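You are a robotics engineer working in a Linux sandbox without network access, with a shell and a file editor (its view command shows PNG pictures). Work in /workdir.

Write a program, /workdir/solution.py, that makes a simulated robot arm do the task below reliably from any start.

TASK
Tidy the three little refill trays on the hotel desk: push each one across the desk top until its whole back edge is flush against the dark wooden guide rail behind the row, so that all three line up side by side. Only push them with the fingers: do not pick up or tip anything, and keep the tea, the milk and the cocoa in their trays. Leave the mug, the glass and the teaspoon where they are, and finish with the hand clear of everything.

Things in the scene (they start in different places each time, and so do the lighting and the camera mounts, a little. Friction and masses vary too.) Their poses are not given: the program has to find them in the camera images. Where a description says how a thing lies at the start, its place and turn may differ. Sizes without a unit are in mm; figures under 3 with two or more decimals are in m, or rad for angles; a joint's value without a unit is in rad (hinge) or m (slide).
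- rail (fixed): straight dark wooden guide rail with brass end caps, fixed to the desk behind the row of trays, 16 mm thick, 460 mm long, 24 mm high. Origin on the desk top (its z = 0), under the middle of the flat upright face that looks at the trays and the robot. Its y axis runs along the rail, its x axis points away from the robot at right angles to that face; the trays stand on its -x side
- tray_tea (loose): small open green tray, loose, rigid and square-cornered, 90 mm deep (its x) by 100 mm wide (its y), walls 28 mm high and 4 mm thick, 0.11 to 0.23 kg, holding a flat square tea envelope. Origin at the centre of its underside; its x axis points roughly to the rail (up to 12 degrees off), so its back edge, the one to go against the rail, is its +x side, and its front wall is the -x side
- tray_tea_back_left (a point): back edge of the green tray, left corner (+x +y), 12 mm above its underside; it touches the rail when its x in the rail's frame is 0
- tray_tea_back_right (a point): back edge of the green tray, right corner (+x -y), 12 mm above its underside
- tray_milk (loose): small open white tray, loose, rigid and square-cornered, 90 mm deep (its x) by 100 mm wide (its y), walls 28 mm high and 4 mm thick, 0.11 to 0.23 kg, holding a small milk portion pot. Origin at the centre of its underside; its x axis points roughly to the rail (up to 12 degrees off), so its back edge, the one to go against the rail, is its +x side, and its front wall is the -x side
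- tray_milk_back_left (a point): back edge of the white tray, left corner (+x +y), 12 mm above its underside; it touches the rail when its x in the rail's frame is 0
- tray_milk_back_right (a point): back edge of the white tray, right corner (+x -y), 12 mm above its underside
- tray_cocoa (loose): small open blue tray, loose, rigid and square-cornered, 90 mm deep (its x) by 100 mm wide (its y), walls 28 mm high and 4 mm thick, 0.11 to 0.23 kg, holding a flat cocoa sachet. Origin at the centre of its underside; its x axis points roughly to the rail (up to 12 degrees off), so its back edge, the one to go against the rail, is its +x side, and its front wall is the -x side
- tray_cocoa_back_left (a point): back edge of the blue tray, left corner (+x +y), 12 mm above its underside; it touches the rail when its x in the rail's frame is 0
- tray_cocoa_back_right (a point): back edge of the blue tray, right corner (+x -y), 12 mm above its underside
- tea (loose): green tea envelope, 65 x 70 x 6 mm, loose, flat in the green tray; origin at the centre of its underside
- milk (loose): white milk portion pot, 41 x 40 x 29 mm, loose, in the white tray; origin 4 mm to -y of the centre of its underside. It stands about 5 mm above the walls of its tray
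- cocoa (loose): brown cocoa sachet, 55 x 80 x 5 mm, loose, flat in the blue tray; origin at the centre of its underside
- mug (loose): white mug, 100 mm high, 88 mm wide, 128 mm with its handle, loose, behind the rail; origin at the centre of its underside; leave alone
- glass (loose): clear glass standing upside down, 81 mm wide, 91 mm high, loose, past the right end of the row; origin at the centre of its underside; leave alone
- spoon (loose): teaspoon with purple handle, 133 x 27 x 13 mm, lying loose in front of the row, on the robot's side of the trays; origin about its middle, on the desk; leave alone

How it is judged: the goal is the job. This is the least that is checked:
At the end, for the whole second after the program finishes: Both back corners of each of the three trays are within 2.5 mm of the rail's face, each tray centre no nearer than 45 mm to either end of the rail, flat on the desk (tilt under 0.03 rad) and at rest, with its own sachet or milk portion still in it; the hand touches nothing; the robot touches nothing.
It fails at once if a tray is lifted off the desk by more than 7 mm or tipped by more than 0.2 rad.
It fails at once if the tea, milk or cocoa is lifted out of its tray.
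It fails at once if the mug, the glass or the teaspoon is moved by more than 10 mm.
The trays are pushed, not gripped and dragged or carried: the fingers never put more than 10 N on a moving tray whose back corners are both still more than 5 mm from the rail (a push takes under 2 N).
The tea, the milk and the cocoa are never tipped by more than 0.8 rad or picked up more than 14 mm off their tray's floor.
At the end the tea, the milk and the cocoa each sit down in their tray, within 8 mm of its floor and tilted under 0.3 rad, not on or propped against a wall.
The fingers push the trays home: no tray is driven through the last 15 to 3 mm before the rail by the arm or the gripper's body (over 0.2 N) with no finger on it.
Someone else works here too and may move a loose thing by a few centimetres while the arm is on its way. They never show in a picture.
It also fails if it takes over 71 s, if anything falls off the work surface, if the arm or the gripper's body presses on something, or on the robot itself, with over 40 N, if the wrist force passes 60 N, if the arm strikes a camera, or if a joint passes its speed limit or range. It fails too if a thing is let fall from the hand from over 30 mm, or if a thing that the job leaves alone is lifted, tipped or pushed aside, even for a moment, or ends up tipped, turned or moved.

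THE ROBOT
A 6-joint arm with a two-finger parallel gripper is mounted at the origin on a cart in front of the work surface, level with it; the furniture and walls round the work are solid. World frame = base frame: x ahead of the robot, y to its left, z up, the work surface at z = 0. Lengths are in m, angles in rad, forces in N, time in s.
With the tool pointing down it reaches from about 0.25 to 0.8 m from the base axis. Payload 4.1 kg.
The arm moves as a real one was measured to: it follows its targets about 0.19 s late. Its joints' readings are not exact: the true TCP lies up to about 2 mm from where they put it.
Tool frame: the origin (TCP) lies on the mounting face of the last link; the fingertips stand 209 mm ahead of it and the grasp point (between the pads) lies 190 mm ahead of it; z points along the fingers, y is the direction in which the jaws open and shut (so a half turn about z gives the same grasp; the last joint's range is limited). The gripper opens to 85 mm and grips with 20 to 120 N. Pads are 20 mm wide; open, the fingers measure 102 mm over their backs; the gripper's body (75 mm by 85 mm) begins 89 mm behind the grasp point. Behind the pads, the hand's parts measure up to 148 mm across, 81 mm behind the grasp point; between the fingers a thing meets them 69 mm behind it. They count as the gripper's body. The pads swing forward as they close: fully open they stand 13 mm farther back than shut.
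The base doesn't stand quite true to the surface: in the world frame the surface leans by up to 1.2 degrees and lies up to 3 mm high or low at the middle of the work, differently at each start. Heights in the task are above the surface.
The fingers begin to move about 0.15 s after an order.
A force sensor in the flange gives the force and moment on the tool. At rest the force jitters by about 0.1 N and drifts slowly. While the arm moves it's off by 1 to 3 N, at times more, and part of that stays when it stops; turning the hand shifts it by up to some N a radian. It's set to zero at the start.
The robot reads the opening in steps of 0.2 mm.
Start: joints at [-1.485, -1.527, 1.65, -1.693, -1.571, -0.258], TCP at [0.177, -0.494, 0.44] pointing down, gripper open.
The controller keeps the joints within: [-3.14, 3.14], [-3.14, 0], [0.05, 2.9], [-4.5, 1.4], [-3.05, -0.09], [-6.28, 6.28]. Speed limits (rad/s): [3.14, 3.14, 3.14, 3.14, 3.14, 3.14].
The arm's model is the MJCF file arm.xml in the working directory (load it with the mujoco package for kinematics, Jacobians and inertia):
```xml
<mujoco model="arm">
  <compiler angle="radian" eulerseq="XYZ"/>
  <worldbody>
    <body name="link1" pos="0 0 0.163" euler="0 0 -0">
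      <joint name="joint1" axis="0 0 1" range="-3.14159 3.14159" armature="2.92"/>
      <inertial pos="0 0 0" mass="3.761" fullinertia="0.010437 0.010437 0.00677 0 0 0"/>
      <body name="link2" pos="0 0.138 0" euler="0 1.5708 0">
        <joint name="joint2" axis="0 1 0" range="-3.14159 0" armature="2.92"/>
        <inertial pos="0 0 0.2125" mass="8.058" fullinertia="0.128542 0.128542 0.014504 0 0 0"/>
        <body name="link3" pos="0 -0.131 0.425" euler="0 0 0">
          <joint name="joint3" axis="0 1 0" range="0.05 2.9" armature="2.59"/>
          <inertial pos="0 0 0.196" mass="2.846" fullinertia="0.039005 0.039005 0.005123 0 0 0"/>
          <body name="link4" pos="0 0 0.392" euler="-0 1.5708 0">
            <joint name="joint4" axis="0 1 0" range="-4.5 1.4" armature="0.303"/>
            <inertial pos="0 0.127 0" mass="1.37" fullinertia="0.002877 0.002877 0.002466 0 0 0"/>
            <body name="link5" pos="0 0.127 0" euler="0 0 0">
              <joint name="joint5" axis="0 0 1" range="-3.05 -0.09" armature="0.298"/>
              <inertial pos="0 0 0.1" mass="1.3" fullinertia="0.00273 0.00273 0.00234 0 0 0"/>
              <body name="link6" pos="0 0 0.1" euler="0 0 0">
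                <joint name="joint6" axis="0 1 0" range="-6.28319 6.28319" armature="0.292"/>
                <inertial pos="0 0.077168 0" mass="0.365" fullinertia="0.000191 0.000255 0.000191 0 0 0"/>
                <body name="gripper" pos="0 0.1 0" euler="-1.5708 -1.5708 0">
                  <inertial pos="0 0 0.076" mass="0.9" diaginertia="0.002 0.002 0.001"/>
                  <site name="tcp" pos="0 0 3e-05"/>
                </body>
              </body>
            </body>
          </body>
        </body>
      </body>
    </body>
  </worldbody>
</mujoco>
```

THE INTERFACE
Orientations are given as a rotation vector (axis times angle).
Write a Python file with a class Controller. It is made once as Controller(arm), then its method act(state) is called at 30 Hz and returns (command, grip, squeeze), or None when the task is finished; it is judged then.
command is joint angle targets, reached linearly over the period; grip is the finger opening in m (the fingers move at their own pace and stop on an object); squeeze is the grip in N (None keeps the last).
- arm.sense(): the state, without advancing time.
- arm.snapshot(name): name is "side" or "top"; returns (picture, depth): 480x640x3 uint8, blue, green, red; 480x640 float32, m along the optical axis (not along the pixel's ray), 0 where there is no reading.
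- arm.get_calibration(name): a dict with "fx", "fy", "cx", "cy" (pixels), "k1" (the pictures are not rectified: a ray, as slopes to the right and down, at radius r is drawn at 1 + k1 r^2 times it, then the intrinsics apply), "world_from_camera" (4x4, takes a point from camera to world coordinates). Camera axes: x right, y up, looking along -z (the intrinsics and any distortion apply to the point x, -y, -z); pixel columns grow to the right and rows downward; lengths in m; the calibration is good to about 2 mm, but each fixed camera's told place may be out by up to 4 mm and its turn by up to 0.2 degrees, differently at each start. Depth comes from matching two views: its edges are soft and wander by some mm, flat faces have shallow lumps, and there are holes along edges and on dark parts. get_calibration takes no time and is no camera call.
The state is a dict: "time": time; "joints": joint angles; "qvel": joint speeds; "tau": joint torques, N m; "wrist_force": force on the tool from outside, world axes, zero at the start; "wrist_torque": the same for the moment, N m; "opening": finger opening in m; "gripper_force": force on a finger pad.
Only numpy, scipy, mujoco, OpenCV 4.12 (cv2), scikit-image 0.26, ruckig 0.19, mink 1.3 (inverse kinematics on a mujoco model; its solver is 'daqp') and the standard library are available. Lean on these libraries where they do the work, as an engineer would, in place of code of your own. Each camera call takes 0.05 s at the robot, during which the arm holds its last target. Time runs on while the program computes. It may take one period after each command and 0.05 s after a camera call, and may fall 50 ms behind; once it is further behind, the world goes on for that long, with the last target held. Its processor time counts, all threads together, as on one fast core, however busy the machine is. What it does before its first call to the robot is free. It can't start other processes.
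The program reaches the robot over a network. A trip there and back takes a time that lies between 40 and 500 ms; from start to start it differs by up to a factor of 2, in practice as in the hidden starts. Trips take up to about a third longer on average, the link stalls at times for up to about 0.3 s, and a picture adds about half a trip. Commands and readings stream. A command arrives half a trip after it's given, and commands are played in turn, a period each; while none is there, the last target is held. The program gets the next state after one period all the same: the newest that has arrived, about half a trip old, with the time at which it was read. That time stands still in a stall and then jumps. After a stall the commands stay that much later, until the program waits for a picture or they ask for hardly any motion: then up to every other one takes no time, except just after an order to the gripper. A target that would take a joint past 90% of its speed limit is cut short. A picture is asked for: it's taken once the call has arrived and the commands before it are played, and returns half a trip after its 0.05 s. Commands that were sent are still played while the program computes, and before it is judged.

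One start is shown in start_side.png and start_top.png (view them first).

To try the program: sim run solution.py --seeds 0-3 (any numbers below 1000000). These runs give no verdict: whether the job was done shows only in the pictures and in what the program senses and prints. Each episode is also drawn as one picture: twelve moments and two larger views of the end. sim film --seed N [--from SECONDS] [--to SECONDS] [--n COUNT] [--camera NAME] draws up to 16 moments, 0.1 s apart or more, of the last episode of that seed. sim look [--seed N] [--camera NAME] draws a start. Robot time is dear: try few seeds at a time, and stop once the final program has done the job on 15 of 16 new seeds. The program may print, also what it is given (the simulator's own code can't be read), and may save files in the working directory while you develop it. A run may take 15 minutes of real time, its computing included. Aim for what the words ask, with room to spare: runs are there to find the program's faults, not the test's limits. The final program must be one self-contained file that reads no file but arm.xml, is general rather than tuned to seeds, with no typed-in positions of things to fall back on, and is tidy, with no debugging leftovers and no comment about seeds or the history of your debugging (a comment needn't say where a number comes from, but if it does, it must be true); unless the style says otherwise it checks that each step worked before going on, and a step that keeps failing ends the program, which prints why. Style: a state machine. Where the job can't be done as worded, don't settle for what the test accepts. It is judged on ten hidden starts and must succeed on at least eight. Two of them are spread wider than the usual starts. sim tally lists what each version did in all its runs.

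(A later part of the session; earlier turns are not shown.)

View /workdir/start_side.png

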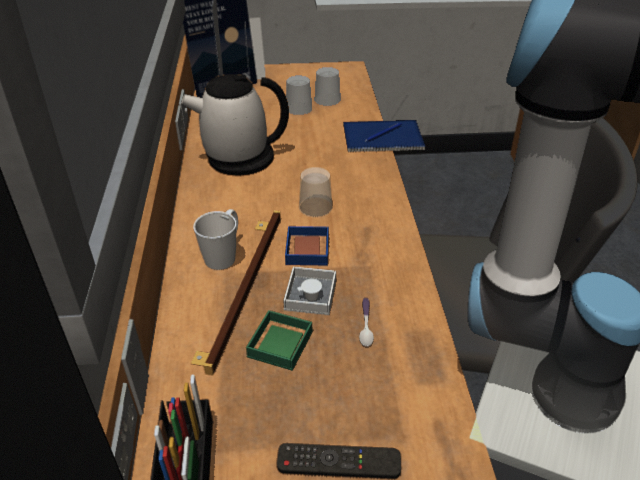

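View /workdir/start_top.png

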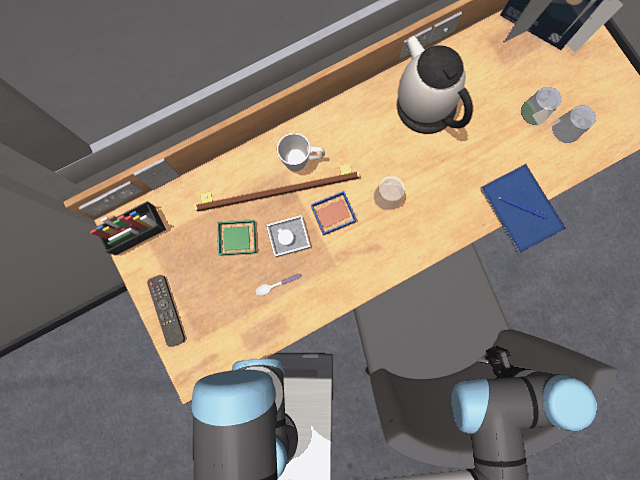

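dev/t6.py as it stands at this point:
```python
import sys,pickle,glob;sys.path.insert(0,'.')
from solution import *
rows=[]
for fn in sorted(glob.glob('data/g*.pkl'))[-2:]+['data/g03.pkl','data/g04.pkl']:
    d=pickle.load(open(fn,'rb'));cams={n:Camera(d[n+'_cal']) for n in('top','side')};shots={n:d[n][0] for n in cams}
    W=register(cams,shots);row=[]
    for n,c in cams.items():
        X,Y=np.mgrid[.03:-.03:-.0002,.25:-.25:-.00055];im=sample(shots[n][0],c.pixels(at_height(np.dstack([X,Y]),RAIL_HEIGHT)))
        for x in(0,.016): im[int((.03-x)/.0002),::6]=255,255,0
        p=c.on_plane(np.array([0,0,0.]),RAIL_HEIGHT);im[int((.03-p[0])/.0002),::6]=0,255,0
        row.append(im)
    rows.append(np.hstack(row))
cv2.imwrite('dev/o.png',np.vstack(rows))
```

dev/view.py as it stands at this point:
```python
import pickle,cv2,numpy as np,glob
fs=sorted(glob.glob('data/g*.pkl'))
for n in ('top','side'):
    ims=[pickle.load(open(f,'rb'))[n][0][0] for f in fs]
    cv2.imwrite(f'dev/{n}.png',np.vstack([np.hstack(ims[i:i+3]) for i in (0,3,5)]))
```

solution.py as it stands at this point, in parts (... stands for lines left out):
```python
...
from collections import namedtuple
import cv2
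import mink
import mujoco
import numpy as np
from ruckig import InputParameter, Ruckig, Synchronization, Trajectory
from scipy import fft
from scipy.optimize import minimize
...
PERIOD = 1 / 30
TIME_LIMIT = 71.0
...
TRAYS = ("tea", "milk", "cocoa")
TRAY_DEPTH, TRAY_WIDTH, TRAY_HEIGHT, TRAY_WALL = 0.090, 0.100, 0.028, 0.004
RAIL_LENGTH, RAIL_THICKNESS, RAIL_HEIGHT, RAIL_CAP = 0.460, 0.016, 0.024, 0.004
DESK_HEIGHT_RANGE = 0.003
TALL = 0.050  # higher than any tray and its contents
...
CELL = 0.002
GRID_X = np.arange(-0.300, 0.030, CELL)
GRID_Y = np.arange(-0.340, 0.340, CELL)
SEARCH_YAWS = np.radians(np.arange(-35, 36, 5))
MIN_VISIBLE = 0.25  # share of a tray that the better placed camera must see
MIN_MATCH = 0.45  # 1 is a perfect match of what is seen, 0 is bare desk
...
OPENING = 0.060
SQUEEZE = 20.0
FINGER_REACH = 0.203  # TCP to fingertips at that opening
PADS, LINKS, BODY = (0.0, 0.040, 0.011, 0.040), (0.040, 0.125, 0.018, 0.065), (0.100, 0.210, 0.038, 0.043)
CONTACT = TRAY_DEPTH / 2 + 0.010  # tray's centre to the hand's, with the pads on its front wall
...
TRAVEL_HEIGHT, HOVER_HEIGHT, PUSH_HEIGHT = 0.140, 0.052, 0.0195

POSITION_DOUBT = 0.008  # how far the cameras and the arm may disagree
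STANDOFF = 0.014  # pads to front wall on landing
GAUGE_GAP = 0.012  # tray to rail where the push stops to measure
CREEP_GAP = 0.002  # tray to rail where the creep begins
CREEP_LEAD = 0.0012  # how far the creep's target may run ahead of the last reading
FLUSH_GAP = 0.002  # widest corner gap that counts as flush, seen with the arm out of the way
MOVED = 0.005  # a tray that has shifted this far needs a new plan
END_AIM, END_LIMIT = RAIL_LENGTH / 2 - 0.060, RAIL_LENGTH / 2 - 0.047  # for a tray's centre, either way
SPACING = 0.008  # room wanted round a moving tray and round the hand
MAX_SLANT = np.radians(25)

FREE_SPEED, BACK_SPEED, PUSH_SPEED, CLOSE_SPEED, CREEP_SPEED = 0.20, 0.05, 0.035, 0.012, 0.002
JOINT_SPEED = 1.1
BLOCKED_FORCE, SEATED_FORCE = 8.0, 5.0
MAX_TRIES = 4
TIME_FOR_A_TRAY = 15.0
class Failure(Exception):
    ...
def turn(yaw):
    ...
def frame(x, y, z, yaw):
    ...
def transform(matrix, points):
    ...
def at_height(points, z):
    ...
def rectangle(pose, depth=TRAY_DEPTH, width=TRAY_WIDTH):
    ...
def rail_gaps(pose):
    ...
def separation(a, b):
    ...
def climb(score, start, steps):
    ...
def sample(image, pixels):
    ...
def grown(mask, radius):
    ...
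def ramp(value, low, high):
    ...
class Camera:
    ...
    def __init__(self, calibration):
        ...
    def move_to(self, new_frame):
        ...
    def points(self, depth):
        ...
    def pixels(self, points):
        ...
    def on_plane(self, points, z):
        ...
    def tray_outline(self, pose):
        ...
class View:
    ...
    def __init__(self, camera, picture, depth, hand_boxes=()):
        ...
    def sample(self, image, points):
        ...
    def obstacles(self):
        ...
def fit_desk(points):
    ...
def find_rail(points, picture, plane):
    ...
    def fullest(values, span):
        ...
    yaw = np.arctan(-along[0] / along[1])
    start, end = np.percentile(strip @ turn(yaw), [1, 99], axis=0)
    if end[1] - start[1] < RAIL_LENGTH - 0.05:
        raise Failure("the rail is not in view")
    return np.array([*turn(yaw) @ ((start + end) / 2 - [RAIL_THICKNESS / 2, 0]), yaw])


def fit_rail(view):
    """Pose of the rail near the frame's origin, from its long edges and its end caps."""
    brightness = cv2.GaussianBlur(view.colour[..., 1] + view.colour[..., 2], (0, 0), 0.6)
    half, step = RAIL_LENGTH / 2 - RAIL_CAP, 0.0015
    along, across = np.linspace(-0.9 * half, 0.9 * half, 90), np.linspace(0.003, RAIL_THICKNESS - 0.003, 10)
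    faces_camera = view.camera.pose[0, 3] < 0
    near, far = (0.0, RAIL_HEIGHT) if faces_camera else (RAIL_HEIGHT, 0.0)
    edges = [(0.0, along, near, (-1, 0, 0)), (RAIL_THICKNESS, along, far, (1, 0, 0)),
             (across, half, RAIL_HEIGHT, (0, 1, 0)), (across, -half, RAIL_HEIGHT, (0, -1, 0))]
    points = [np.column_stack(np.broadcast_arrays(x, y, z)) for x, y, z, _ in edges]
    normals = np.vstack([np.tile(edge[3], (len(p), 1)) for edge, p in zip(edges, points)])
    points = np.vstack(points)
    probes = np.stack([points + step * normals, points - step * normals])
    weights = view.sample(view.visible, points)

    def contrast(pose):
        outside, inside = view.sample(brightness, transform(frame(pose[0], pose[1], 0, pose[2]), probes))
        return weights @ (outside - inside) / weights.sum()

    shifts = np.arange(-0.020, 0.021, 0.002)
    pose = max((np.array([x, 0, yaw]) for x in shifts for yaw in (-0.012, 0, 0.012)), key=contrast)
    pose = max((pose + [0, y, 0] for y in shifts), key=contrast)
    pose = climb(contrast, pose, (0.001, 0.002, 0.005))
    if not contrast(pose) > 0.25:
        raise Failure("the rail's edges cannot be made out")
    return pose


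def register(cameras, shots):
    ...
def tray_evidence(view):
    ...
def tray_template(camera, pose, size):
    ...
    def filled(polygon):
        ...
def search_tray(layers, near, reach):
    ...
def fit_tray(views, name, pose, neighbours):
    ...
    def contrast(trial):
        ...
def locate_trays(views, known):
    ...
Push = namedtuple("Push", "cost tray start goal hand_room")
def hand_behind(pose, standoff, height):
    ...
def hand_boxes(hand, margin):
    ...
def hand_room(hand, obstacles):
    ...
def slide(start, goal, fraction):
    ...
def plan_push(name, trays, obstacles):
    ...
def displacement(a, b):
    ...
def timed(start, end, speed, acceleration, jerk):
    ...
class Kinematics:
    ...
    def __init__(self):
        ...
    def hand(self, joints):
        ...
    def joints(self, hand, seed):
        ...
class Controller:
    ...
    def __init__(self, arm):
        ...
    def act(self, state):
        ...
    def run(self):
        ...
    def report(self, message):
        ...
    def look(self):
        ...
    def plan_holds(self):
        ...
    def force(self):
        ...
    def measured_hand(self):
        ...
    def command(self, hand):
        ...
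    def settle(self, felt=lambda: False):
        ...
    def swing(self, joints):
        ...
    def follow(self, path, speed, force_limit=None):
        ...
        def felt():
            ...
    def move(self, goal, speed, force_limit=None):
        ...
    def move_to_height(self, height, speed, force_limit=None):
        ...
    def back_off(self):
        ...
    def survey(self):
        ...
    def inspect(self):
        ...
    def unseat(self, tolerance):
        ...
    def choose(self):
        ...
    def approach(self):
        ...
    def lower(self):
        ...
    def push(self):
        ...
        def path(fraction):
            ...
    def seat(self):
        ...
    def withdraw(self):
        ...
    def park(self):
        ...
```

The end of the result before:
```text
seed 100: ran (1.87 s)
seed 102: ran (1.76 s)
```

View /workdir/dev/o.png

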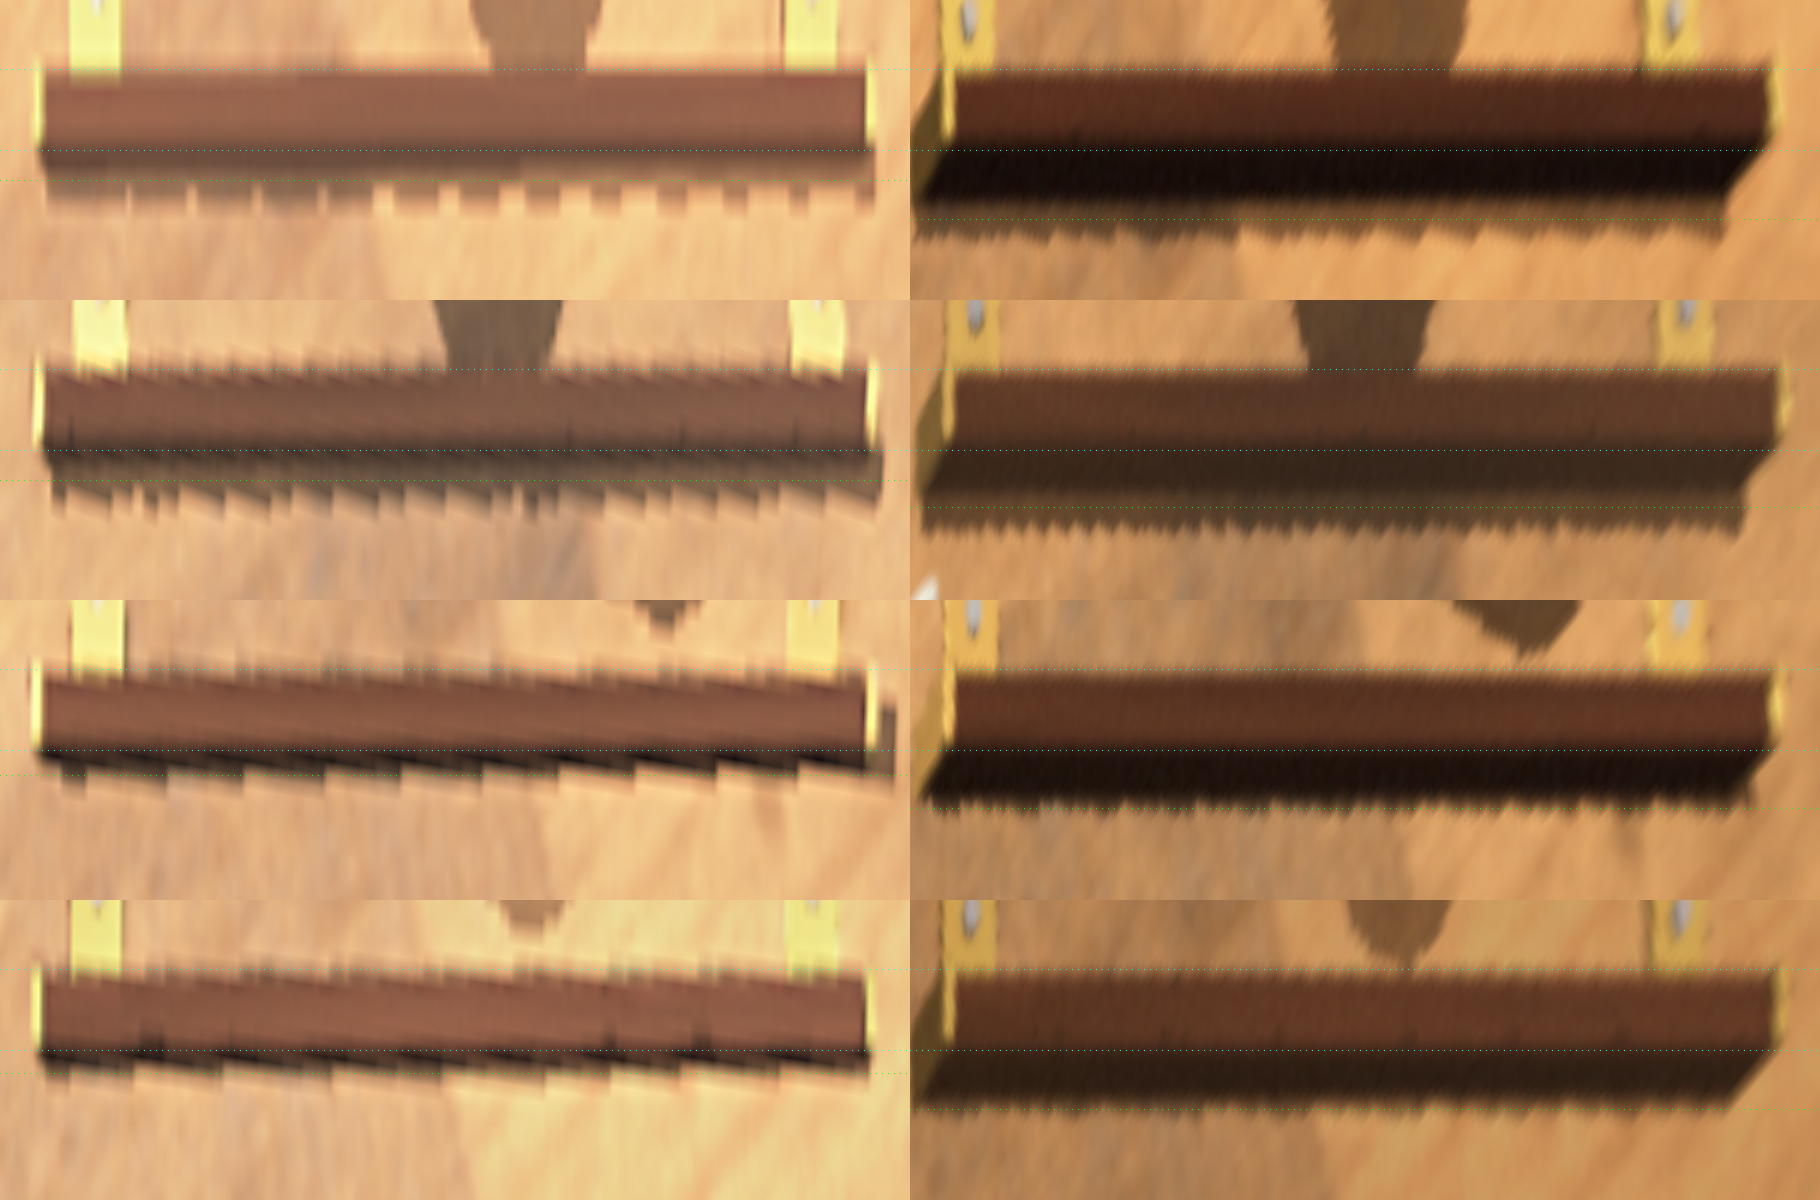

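```bash
cd /workdir; cp solution.py dev/v1.py; python - <<'E'
s=open('solution.py').read()
i=s.index('def fit_rail');j=s.index('    shifts = np.arange(-0.020')
s=s[:i]+'''def fit_rail(view):
    """Pose of the rail near the frame's origin, from the edges of its top: that is redder than desk or shadow."""
    redness = cv2.GaussianBlur(view.colour[..., 2] - view.colour[..., 1], (0, 0), 0.6)
    half, step = RAIL_LENGTH / 2 - RAIL_CAP, 0.0015
    along, across = np.linspace(-0.95 * half, 0.95 * half, 150), np.linspace(0.003, RAIL_THICKNESS - 0.003, 10)
    edges = [(0.0, along, (-1, 0, 0)), (RAIL_THICKNESS, along, (1, 0, 0)),
             (across, half, (0, 1, 0)), (across, -half, (0, -1, 0))]
    points = [np.column_stack(np.broadcast_arrays(x, y, RAIL_HEIGHT)) for x, y, _ in edges]
    normals = np.vstack([np.tile(normal, (len(p), 1)) for (_, _, normal), p in zip(edges, points)])
    points = np.vstack(points)
    probes = np.stack([points + step * normals, points - step * normals])
    weights = view.sample(view.visible, points)

    def contrast(pose):
        outside, inside = view.sample(redness, transform(frame(pose[0], pose[1], 0, pose[2]), probes))
        return weights @ (inside - outside) / weights.sum()

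'''+s[j:]
s=s.replace("if not contrast(pose) > 0.25:","if not contrast(pose) > 0.02:")
open('solution.py','w').write(s)
E
cat > dev/t7.py <<'E'
import sys,pickle,glob;sys.path.insert(0,'.');sys.path.insert(0,'dev')
import numpy as np,solution,v1
np.set_printoptions(suppress=True,precision=1,linewidth=190)
for fn in sorted(glob.glob('data/r00[0-5].pkl')):
    d=pickle.load(open(fn,'rb'))
    for M in (v1,solution):
        cams={n:M.Camera(c) for n,c in d['cal'].items()};W=M.register(cams,d['looks'][0]['shots'])
        vs=[M.View(cams[n],*d['looks'][-1]['shots'][n]) for n in cams];T=M.locate_trays(vs,{})
        g=lambda T:np.concatenate([M.rail_gaps(p) for p in sorted(T.values(),key=lambda p:p[1])])*1e3
        print(fn[-8:],M.__name__[:3],'yaw %.2f'%np.degrees(np.arctan2(W[1,0],W[0,0])),g(T),'top',g(M.locate_trays(vs[:1],T)),'side',g(M.locate_trays(vs[1:],T)))
oc=solution.climb
def cl(sc,st,steps):
    p=oc(sc,st,steps)
    if steps[2]==.005: print('  c=%.3f'%sc(p),'x %.1f y %.1f yaw %.2f'%(p[0]*1e3,p[1]*1e3,np.degrees(p[2])),end='')
    return p
solution.climb=cl
for fn in sorted(glob.glob('data/g*.pkl')):
    d=pickle.load(open(fn,'rb'));solution.register({n:solution.Camera(d[n+'_cal']) for n in('top','side')},{n:d[n][0] for n in('top','side')});print()
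E
python dev/t7.py; python dev/t6.py; python dev/t4.py | head -10
```

View /workdir/dev/o.png

```text
r000.pkl v1 yaw 0.20 [ 0.  -0.1  0.7 -0.1  0.3 -0.1] top [ 0.9  0.7  1.4 -0.  -0.5 -1.1] side [ 0.2 -0.1  0.4  0.   0.3  0.1]
r000.pkl sol yaw 0.33 [-0.6 -1.   0.1 -1.2 -0.6 -1.5] top [ 0.6  0.5  0.6 -1.1 -1.  -2.7] side [-0.6 -0.8 -0.4 -1.1 -0.7 -1.3]
r001.pkl v1 yaw 11.65 [-0.  -0.   0.2  0.2  0.4  0.2] top [-0.6 -0.9 -0.4 -1.1 -0.3 -0.8] side [0.7 0.4 0.8 0.7 0.8 0.6]
r001.pkl sol yaw 11.81 [-0.2 -1.1 -0.6 -1.  -0.7 -1.3] top [-0.4 -1.4 -1.1 -2.1 -1.4 -2.1] side [-0.3 -0.8 -0.4 -0.7 -0.7 -0.8]
r002.pkl v1 yaw 1.90 [-0.9 -1.3 -0.9 -1.  -0.8 -1. ] top [-0.6 -1.6 -1.  -1.4 -0.3 -2.7] side [-0.8 -1.  -0.8 -0.5 -0.5 -0.8]
r002.pkl sol yaw 1.98 [-0.3 -0.9 -0.6 -0.7 -0.5 -1.4] top [ 0.5 -1.3 -0.6 -1.1 -0.3 -2.9] side [-0.6 -0.7 -0.8 -0.8 -0.5 -0.9]
r003.pkl v1 yaw 18.95 [-0.9 -1.2 -0.6 -1.1 -0.6 -1.2] top [-0.8 -1.4 -0.7 -1.2 -0.3 -1.4] side [-0.7 -1.  -0.3 -0.9 -0.8 -0.9]
r003.pkl sol yaw 19.10 [-0.  -0.7 -0.2 -0.8 -0.5 -1.3] top [ 0.2 -0.9 -0.3 -1.2 -0.6 -1.9] side [-0.2 -0.4  0.2 -0.5 -0.4 -0.7]
r004.pkl v1 yaw 1.54 [-0.7 -1.2 -0.7 -0.7 -0.5 -0.9] top [-0.7 -1.5 -0.9 -1.  -0.5 -1.9] side [-0.7 -0.3 -0.3 -0.5 -0.  -0.5]
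r004.pkl sol yaw 1.61 [-0.2 -1.2 -0.8 -0.8 -0.4 -1.3] top [-0.2 -1.2 -1.  -1.  -0.5 -2.1] side [-1.6 -0.8 -0.8 -0.8 -0.6 -0.9]
r005.pkl v1 yaw 5.66 [ 0.  -0.2  0.4  0.1  0.4  0.1] top [-0.3 -0.8 -0.1 -0.6  0.1 -0.1] side [0.5 0.3 0.6 0.2 0.7 0.1]
r005.pkl sol yaw 5.67 [-0.6 -1.  -0.2 -1.  -0.3 -1.1] top [-0.5 -1.   0.2 -0.8 -0.2 -0.2] side [-0.6 -1.  -0.6 -0.9 -0.7 -1.1]
  c=0.046 x 2.7 y 1.3 yaw 0.03  c=0.040 x -5.5 y 4.9 yaw 0.10
  c=0.042 x 0.2 y -1.2 yaw 0.03  c=0.044 x 0.7 y -0.3 yaw -0.27
  c=0.033 x 0.6 y -0.3 yaw 0.25  c=0.042 x 0.8 y -7.6 yaw 0.05
  c=0.058 x 0.5 y 0.1 yaw 0.27  c=0.047 x -0.4 y 6.4 yaw 0.20
  c=0.064 x 0.1 y -0.2 yaw 0.01  c=0.047 x 3.9 y -1.6 yaw 0.29
  c=0.061 x 1.5 y 0.6 yaw -0.03  c=0.067 x 2.0 y -0.7 yaw 0.25
  c=0.043 x 0.4 y 0.1 yaw -0.10  c=0.041 x 0.3 y 0.4 yaw -0.37
  c=0.064 x -0.3 y 0.3 yaw 0.12  c=0.064 x -0.2 y -1.2 yaw 0.10
  c=0.053 x 3.7 y 0.2 yaw 0.32  c=0.048 x 3.3 y 8.9 yaw 0.35
  c=0.055 x 2.2 y 3.0 yaw 0.58  c=0.038 x -4.1 y -5.8 yaw 0.62
data/g00.pkl [551.7  32.    1.4] ['0.0/0.0', '0.1/0.3', '0.3/0.5', '0.1/0.4', '0.1/0.4', '0.5/0.9', '0.7/0.9']
data/g01.pkl [599.4 -29.9   2.1] ['0.0/0.0', '0.7/0.9', '0.4/1.0', '0.7/0.8', '0.3/0.7', '0.6/1.0', '0.3/0.5']
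data/g02.pkl [625.5  46.3  -1.5] ['0.0/0.0', '0.4/0.6', '0.5/0.8', '0.7/0.9', '0.3/0.5', '0.9/1.0', '0.6/0.7']
data/g03.pkl [598.  -37.6   0. ] ['0.0/0.0', '0.1/0.5', '0.5/1.6', '0.0/0.3', '0.1/0.2', '0.5/1.0', '0.2/0.3']
data/g04.pkl [586.1 -91.4  -1.8] ['0.0/0.0', '0.0/0.4', '0.4/1.0', '0.1/0.3', '0.2/0.2', '0.4/0.7', '0.2/0.6']
data/g05.pkl [661.5   9.4   0.7] ['0.0/0.0', '0.0/0.3', '0.3/0.8', '0.1/0.6', '0.1/0.2', '0.3/0.4', '0.2/0.4']
data/g06.pkl [714.  -58.    0.1] ['0.0/0.0', '0.1/0.4', '0.7/1.2', '0.1/0.5', '0.1/0.6', '0.2/0.5', '0.2/0.4']
data/g07.pkl [554.   29.4   2.3] ['0.0/0.0', '0.1/0.3', '0.3/0.8', '0.2/0.3', '0.1/0.4', '0.2/0.5', '0.2/0.3']
data/g08.pkl [ 632.2 -113.    -0.3] ['0.0/0.0', '0.1/0.3', '0.1/1.4', '0.2/0.4', '0.1/0.4', '0.4/1.3', '0.2/0.6']
data/g09.pkl [662.5  22.4   0.9] ['0.0/0.0', '0.3/0.9', '0.3/0.8', '0.1/0.3', '0.0/0.4', '0.3/0.6', '0.1/0.4']
```

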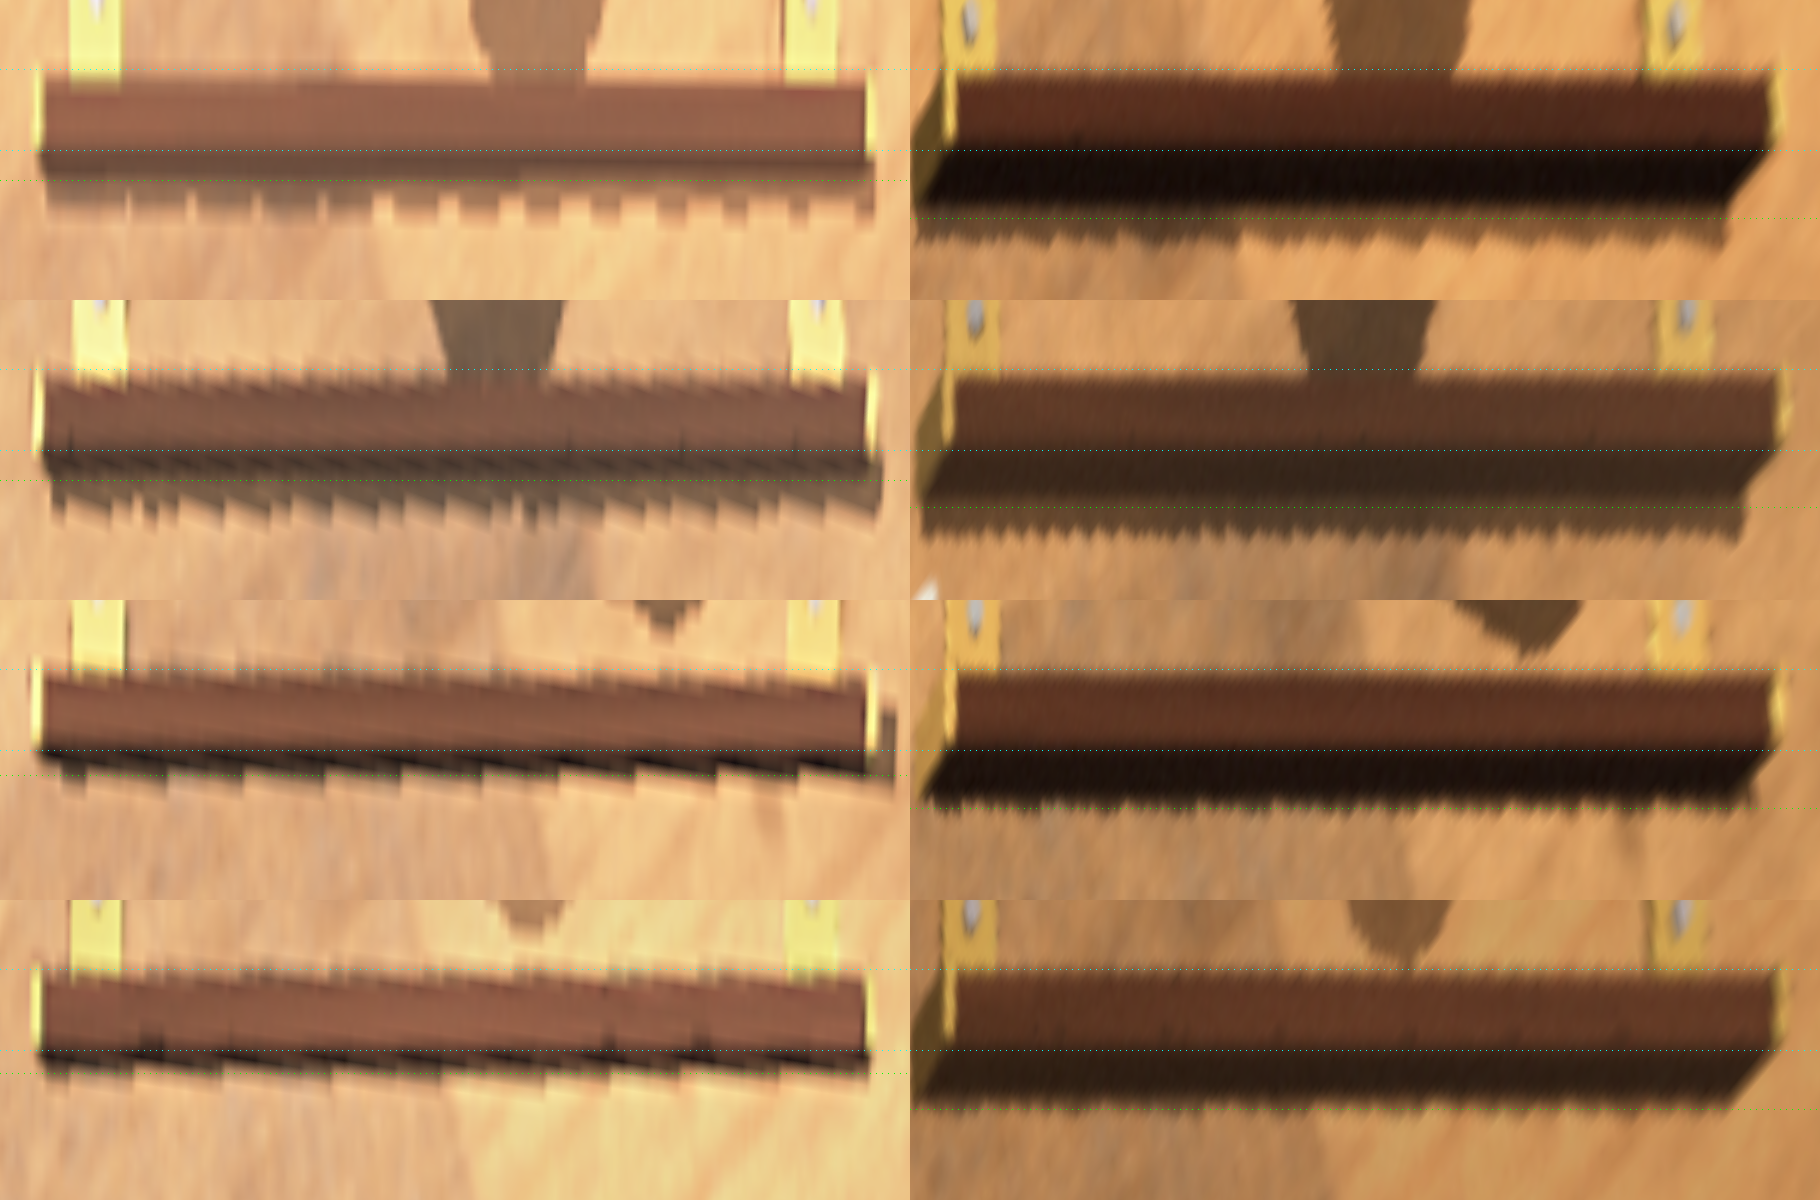

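```bash
cd /workdir; sed -i 's/contrast(pose) > 0.02:/contrast(pose) > 0.012:/; s/^FLUSH_GAP = 0.002 /FLUSH_GAP = 0.0015 /' solution.py; grep -n "FLUSH_GAP =\|0.012:" solution.py; rm -rf __pycache__; sim run solution.py --seeds 200-203 | grep -v drawn; sim run solution.py --seeds 204-207 | grep -v drawn
```

```text
58:FLUSH_GAP = 0.0015  # widest corner gap that counts as flush, seen with the arm out of the way
282:    if not contrast(pose) > 0.012:
seed 200: ran (45.05 s, 0.68 s of it while the program computed)
  peaks (forces smoothed over 0.04 s; joint_speed as a share of its limit): {'wrist_N': 15.05, 'joint_speed': 0.35}
  printed:
    43.7 s: done; widest corner gap of each tray as seen, in mm: tea -0.9, milk -0.9, cocoa -1.7
seed 201: ran (40.88 s, 0.78 s of it while the program computed)
  peaks (forces smoothed over 0.04 s; joint_speed as a share of its limit): {'wrist_N': 11.37, 'joint_speed': 0.35}
  printed:
    39.5 s: done; widest corner gap of each tray as seen, in mm: tea -1.0, milk -1.2, cocoa -1.2
seed 202: ran (43.07 s, 1.06 s of it while the program computed)
  peaks (forces smoothed over 0.04 s; joint_speed as a share of its limit): {'wrist_N': 9.85, 'joint_speed': 0.35}
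  printed:
    41.7 s: done; widest corner gap of each tray as seen, in mm: tea -1.1, milk -1.3, cocoa -1.2
seed 203: ran (42.36 s, 0.48 s of it while the program computed)
  peaks (forces smoothed over 0.04 s; joint_speed as a share of its limit): {'wrist_N': 12.38, 'joint_speed': 0.35}
  printed:
    41.0 s: done; widest corner gap of each tray as seen, in mm: tea -1.1, milk -0.8, cocoa -0.8
4 run
seed 204: ran (43.94 s, 0.76 s of it while the program computed)
  peaks (forces smoothed over 0.04 s; joint_speed as a share of its limit): {'wrist_N': 10.3, 'joint_speed': 0.35}
  printed:
    42.6 s: done; widest corner gap of each tray as seen, in mm: tea -1.0, milk -1.1, cocoa -1.0
seed 205: ran (43.08 s, 0.58 s of it while the program computed)
  peaks (forces smoothed over 0.04 s; joint_speed as a share of its limit): {'wrist_N': 12.66, 'joint_speed': 0.35}
  printed:
    41.7 s: done; widest corner gap of each tray as seen, in mm: tea -1.6, milk -1.6, cocoa -1.5
seed 206: ran (41.62 s, 0.72 s of it while the program computed)
  peaks (forces smoothed over 0.04 s; joint_speed as a share of its limit): {'wrist_N': 11.66, 'joint_speed': 0.35}
  printed:
    40.2 s: done; widest corner gap of each tray as seen, in mm: tea -0.0, milk -0.4, cocoa -0.2
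seed 207: ran (43.07 s, 0.58 s of it while the program computed)
  peaks (forces smoothed over 0.04 s; joint_speed as a share of its limit): {'wrist_N': 12.93, 'joint_speed': 0.35}
  printed:
    41.7 s: done; widest corner gap of each tray as seen, in mm: tea -1.1, milk -1.0, cocoa -1.2
4 run
```

```bash
cd /workdir; sim run solution.py --seeds 208-211 | grep -v drawn; sim run solution.py --seeds 212-215 | grep -v drawn; sim look --seed 200 --camera top; ls pics
```

```text
seed 208: ran (42.38 s, 0.47 s of it while the program computed)
  peaks (forces smoothed over 0.04 s; joint_speed as a share of its limit): {'wrist_N': 13.56, 'joint_speed': 0.35}
  printed:
    41.0 s: done; widest corner gap of each tray as seen, in mm: tea -0.1, milk -0.5, cocoa -0.7
seed 209: ran (45.61 s, 0.82 s of it while the program computed)
  peaks (forces smoothed over 0.04 s; joint_speed as a share of its limit): {'wrist_N': 13.06, 'joint_speed': 0.35}
  printed:
    44.2 s: done; widest corner gap of each tray as seen, in mm: tea -0.1, milk -0.7, cocoa -1.0
seed 210: ran (44.11 s, 0.41 s of it while the program computed)
  peaks (forces smoothed over 0.04 s; joint_speed as a share of its limit): {'wrist_N': 10.87, 'joint_speed': 0.35}
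  printed:
    42.7 s: done; widest corner gap of each tray as seen, in mm: tea -0.6, milk -1.0, cocoa -1.0
seed 211: ran (42.67 s, 0.45 s of it while the program computed)
  peaks (forces smoothed over 0.04 s; joint_speed as a share of its limit): {'wrist_N': 11.41, 'joint_speed': 0.35}
  printed:
    41.3 s: done; widest corner gap of each tray as seen, in mm: tea -0.6, milk -0.6, cocoa -0.7
4 run
seed 212: ran (44.63 s, 0.62 s of it while the program computed)
  peaks (forces smoothed over 0.04 s; joint_speed as a share of its limit): {'wrist_N': 16.12, 'joint_speed': 0.35}
  printed:
    43.2 s: done; widest corner gap of each tray as seen, in mm: tea -0.8, milk -0.5, cocoa -0.9
seed 213: ran (44.7 s, 0.79 s of it while the program computed)
  peaks (forces smoothed over 0.04 s; joint_speed as a share of its limit): {'wrist_N': 12.32, 'joint_speed': 0.35}
  printed:
    43.3 s: done; widest corner gap of each tray as seen, in mm: tea -0.8, milk -0.9, cocoa -0.9
seed 214: ran (41.95 s, 0.55 s of it while the program computed)
  peaks (forces smoothed over 0.04 s; joint_speed as a share of its limit): {'wrist_N': 11.36, 'joint_speed': 0.35}
  printed:
    40.6 s: done; widest corner gap of each tray as seen, in mm: tea -0.5, milk -0.3, cocoa -0.2
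seed 215: ran (40.63 s, 0.78 s of it while the program computed)
  peaks (forces smoothed over 0.04 s; joint_speed as a share of its limit): {'wrist_N': 9.86, 'joint_speed': 0.35}
  printed:
    39.3 s: done; widest corner gap of each tray as seen, in mm: tea -0.6, milk -0.4, cocoa -0.6
4 run
picture: /workdir/pics/look_1.png
film_14_1.png
film_14_2.png
film_14_3.png
film_14_4.png
film_14_5.png
film_17_6.png
film_17_7.png
film_17_8.png
film_21_100.png
film_21_101.png
film_21_102.png
film_21_103.png
film_27_200.png
film_27_201.png
film_27_202.png
film_27_203.png
film_31_204.png
film_31_205.png
film_31_206.png
film_31_207.png
film_35_208.png
film_35_209.png
film_35_210.png
film_35_211.png
film_39_212.png
film_39_213.png
film_39_214.png
film_39_215.png
film_9_0.png
look_1.png
```

```bash
cd /workdir; python - <<'E'
import cv2,glob,numpy as np
fs=sorted(glob.glob('pics/film_*_2[01]?.png'),key=lambda f:f[-7:]);A=[];B=[]
for f in fs:
    im=cv2.imread(f);t=cv2.resize(im[675+110:675+330,140:440],None,fx=1.6,fy=1.6,interpolation=cv2.INTER_CUBIC);cv2.putText(t,f[-7:-4],(5,22),0,.8,(255,255,255),2);A.append(t)
    a,b=im[:225,:300],im[450:675,900:1200];d=np.clip(cv2.absdiff(a,b).max(-1)*4.,0,255)
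    o=(b*.4).astype('u1');o[...,1]=np.maximum(o[...,1],d);B.append(cv2.resize(o[50:215,70:230],None,fx=2.8,fy=2.8))
for L,n in((A,'a'),(B,'b')): cv2.imwrite(f'dev/{n}.png',np.vstack([np.hstack(L[i:i+4]) for i in range(0,16,4)]))
E
sim tally
```

View /workdir/dev/a.png

View /workdir/dev/b.png

```text
version 1, dev/grab.py: 10 runs, on seeds 0-7,100,102; peak wrist force 0 N, highest fall 0 mm, largest shift of a thing to be left alone 0 mm
version 2, dev/probe.py: 1 runs, on seeds 0; peak wrist force 51 N, highest fall 0 mm, largest shift of a thing to be left alone 0 mm
version 3, dev/probe.py: 5 runs, on seeds 1-5; peak wrist force 15 N, highest fall 0 mm, largest shift of a thing to be left alone 0 mm
version 4, dev/fault.py: 3 runs, on seeds 6-8; peak wrist force 13 N, highest fall 0 mm, largest shift of a thing to be left alone 0 mm
version 5, solution.py: 4 runs, on seeds 100-103; peak wrist force 12 N, highest fall 0 mm, largest shift of a thing to be left alone 0 mm
version 6, solution.py as it stands: 16 runs, on seeds 200-215; peak wrist force 16 N, highest fall 0 mm, largest shift of a thing to be left alone 0 mm
```

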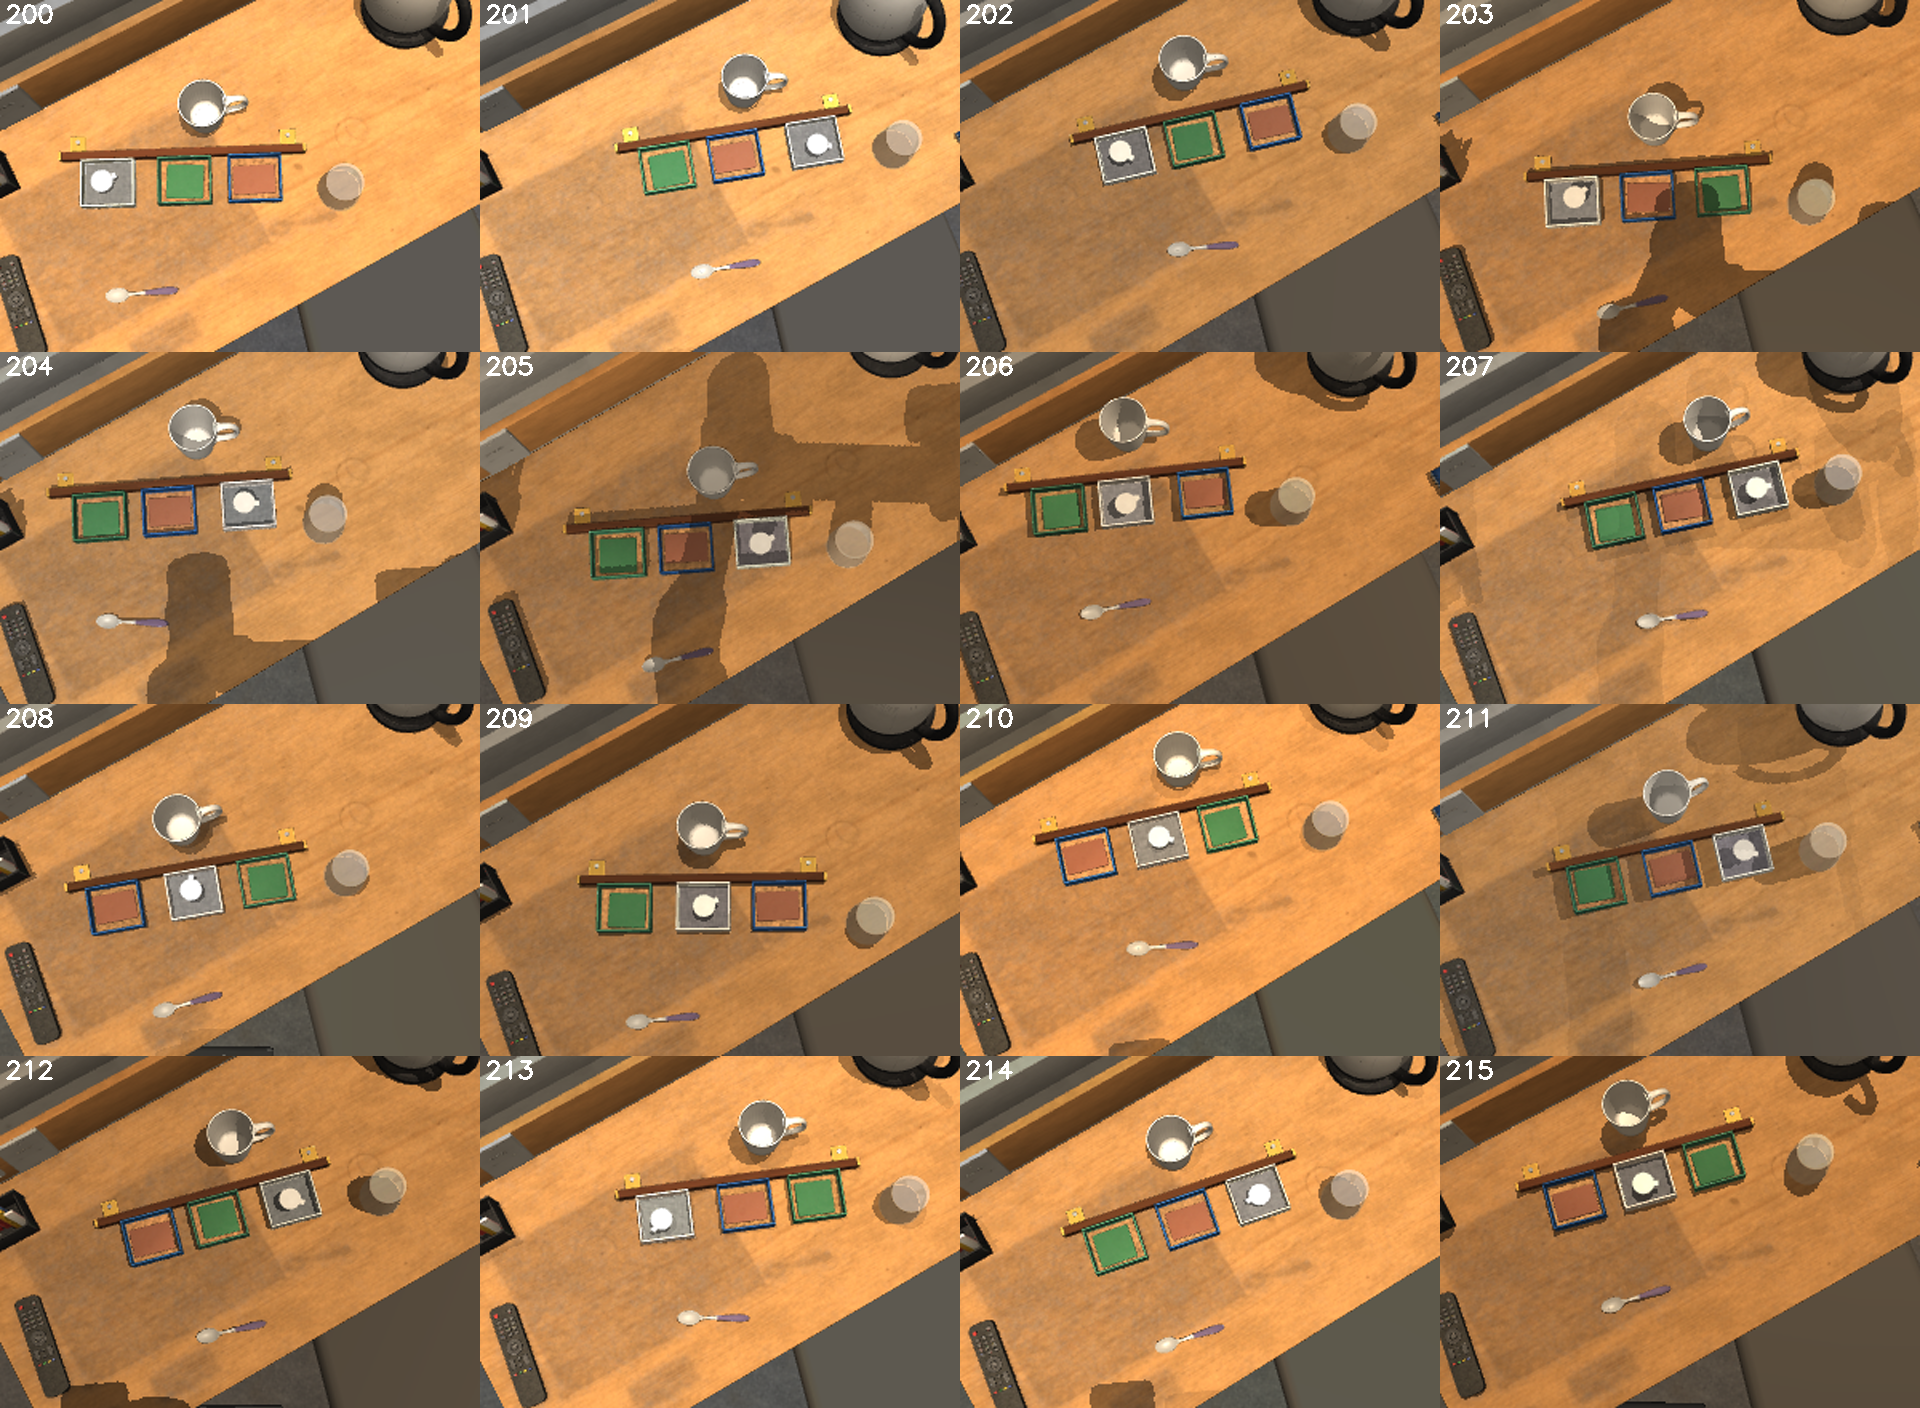

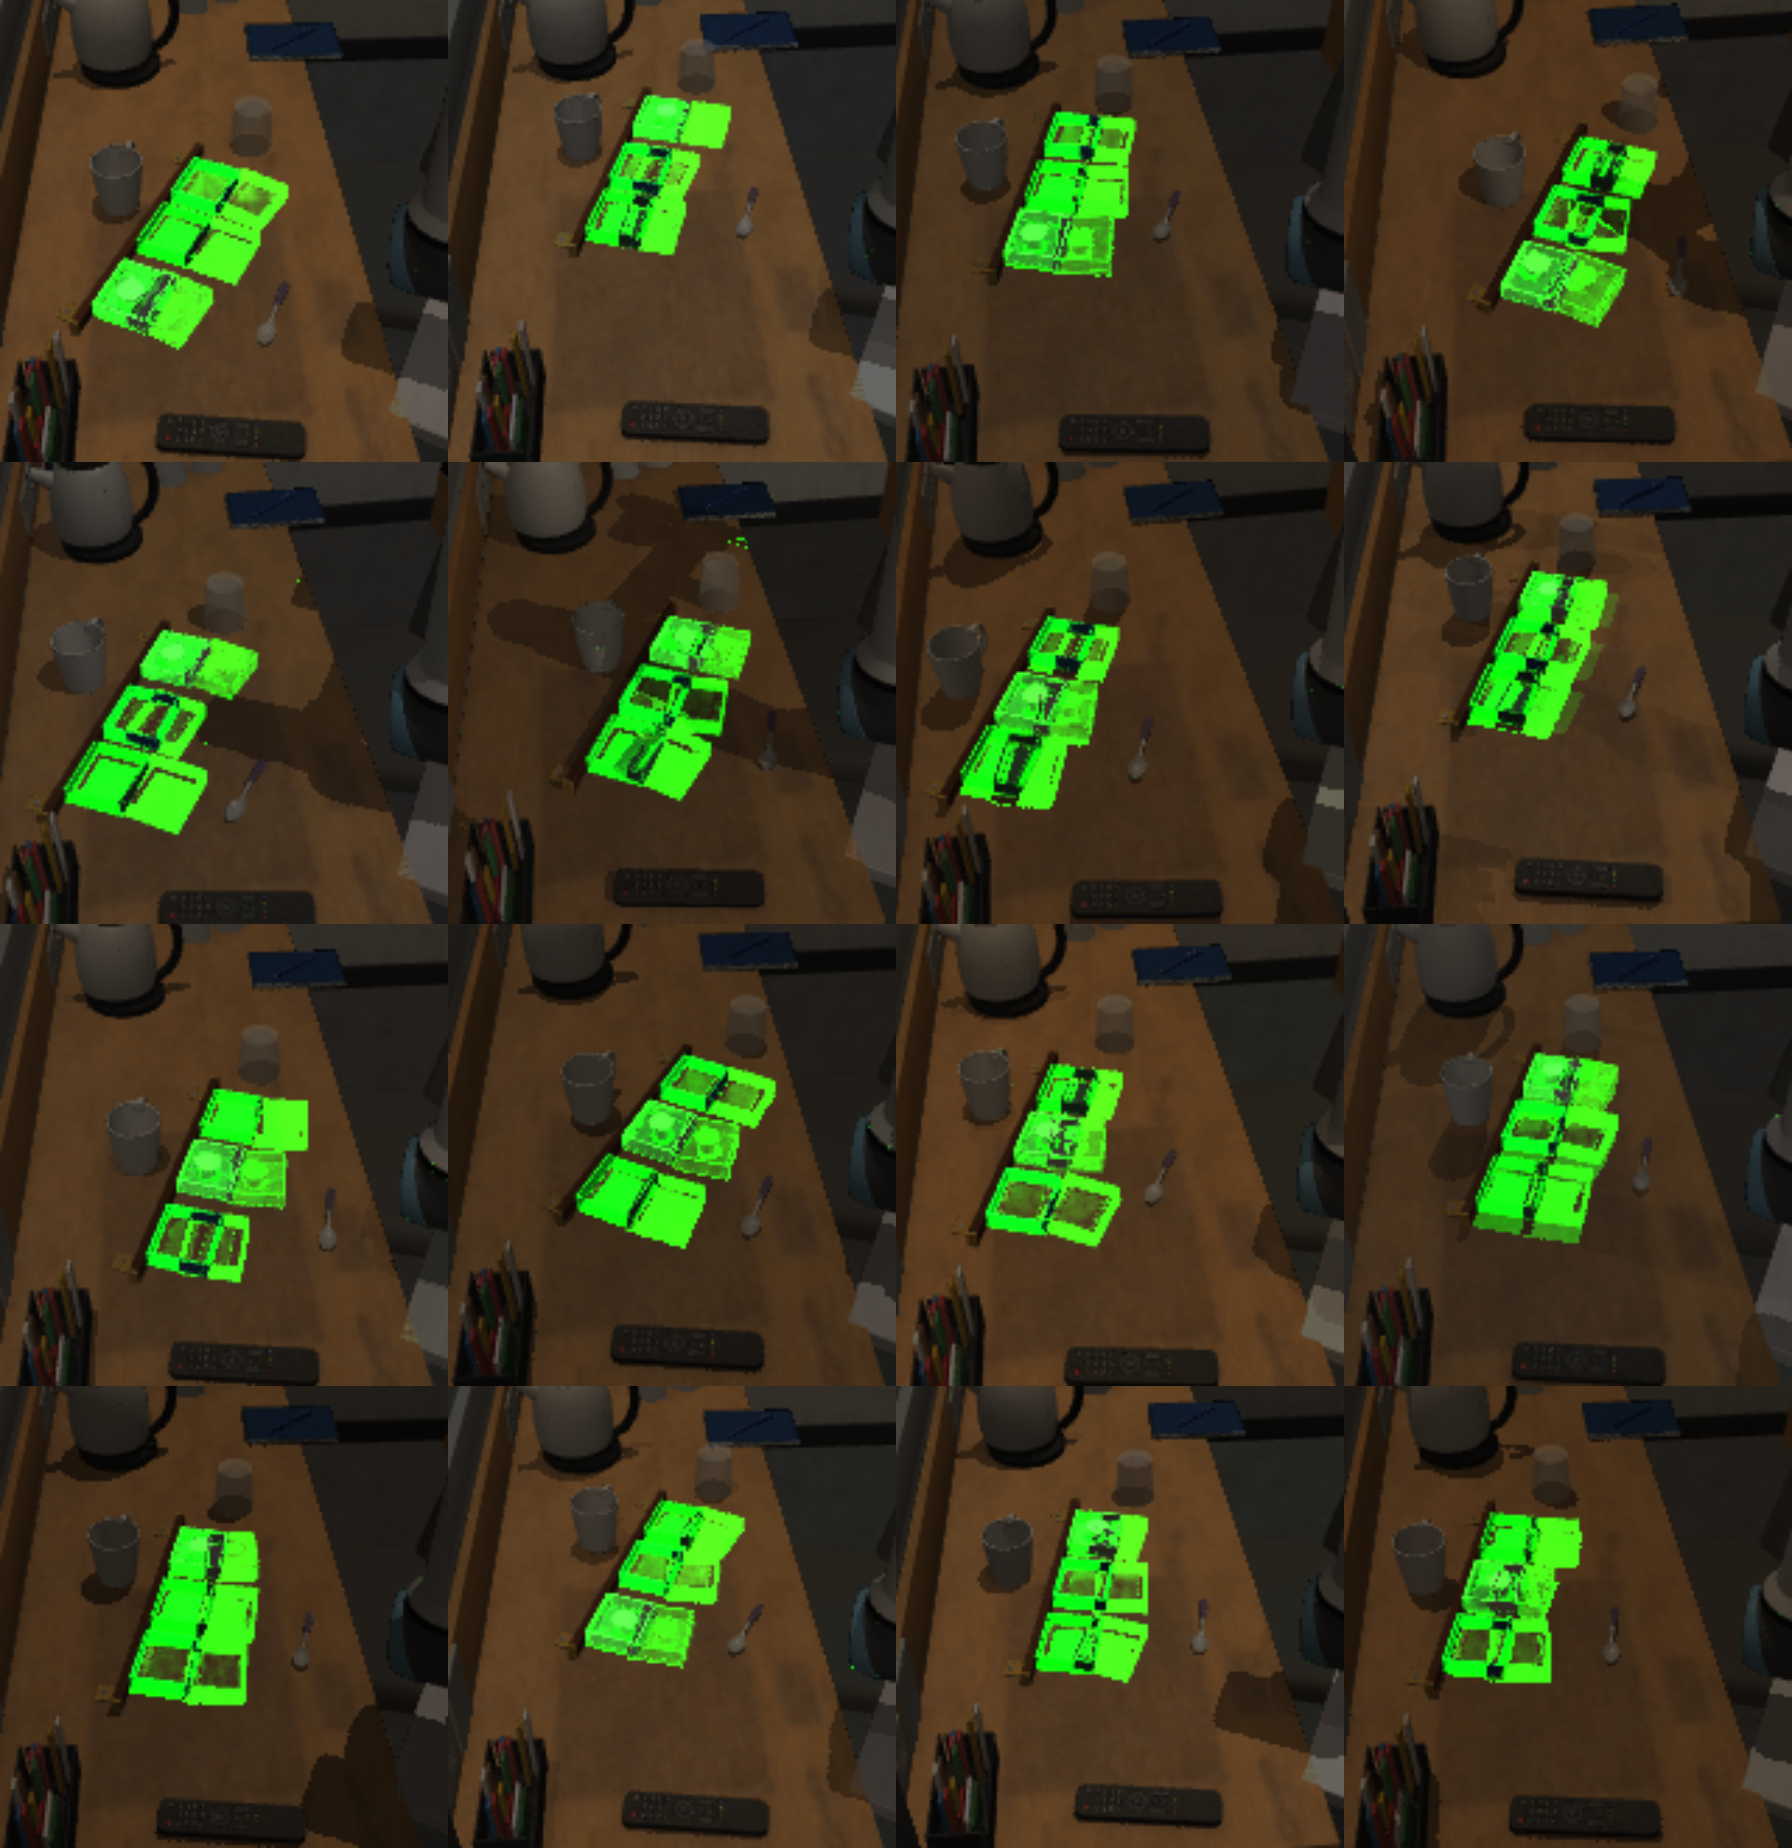

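```bash
cd /workdir; rm -rf data dev __pycache__; ls; grep -n -i "seed\|debug\|open(" solution.py
```

```text
arm.xml
pics
solution.py
start_side.png
start_top.png
501:    def joints(self, hand, seed):
502:        self.configuration.update(seed)
```

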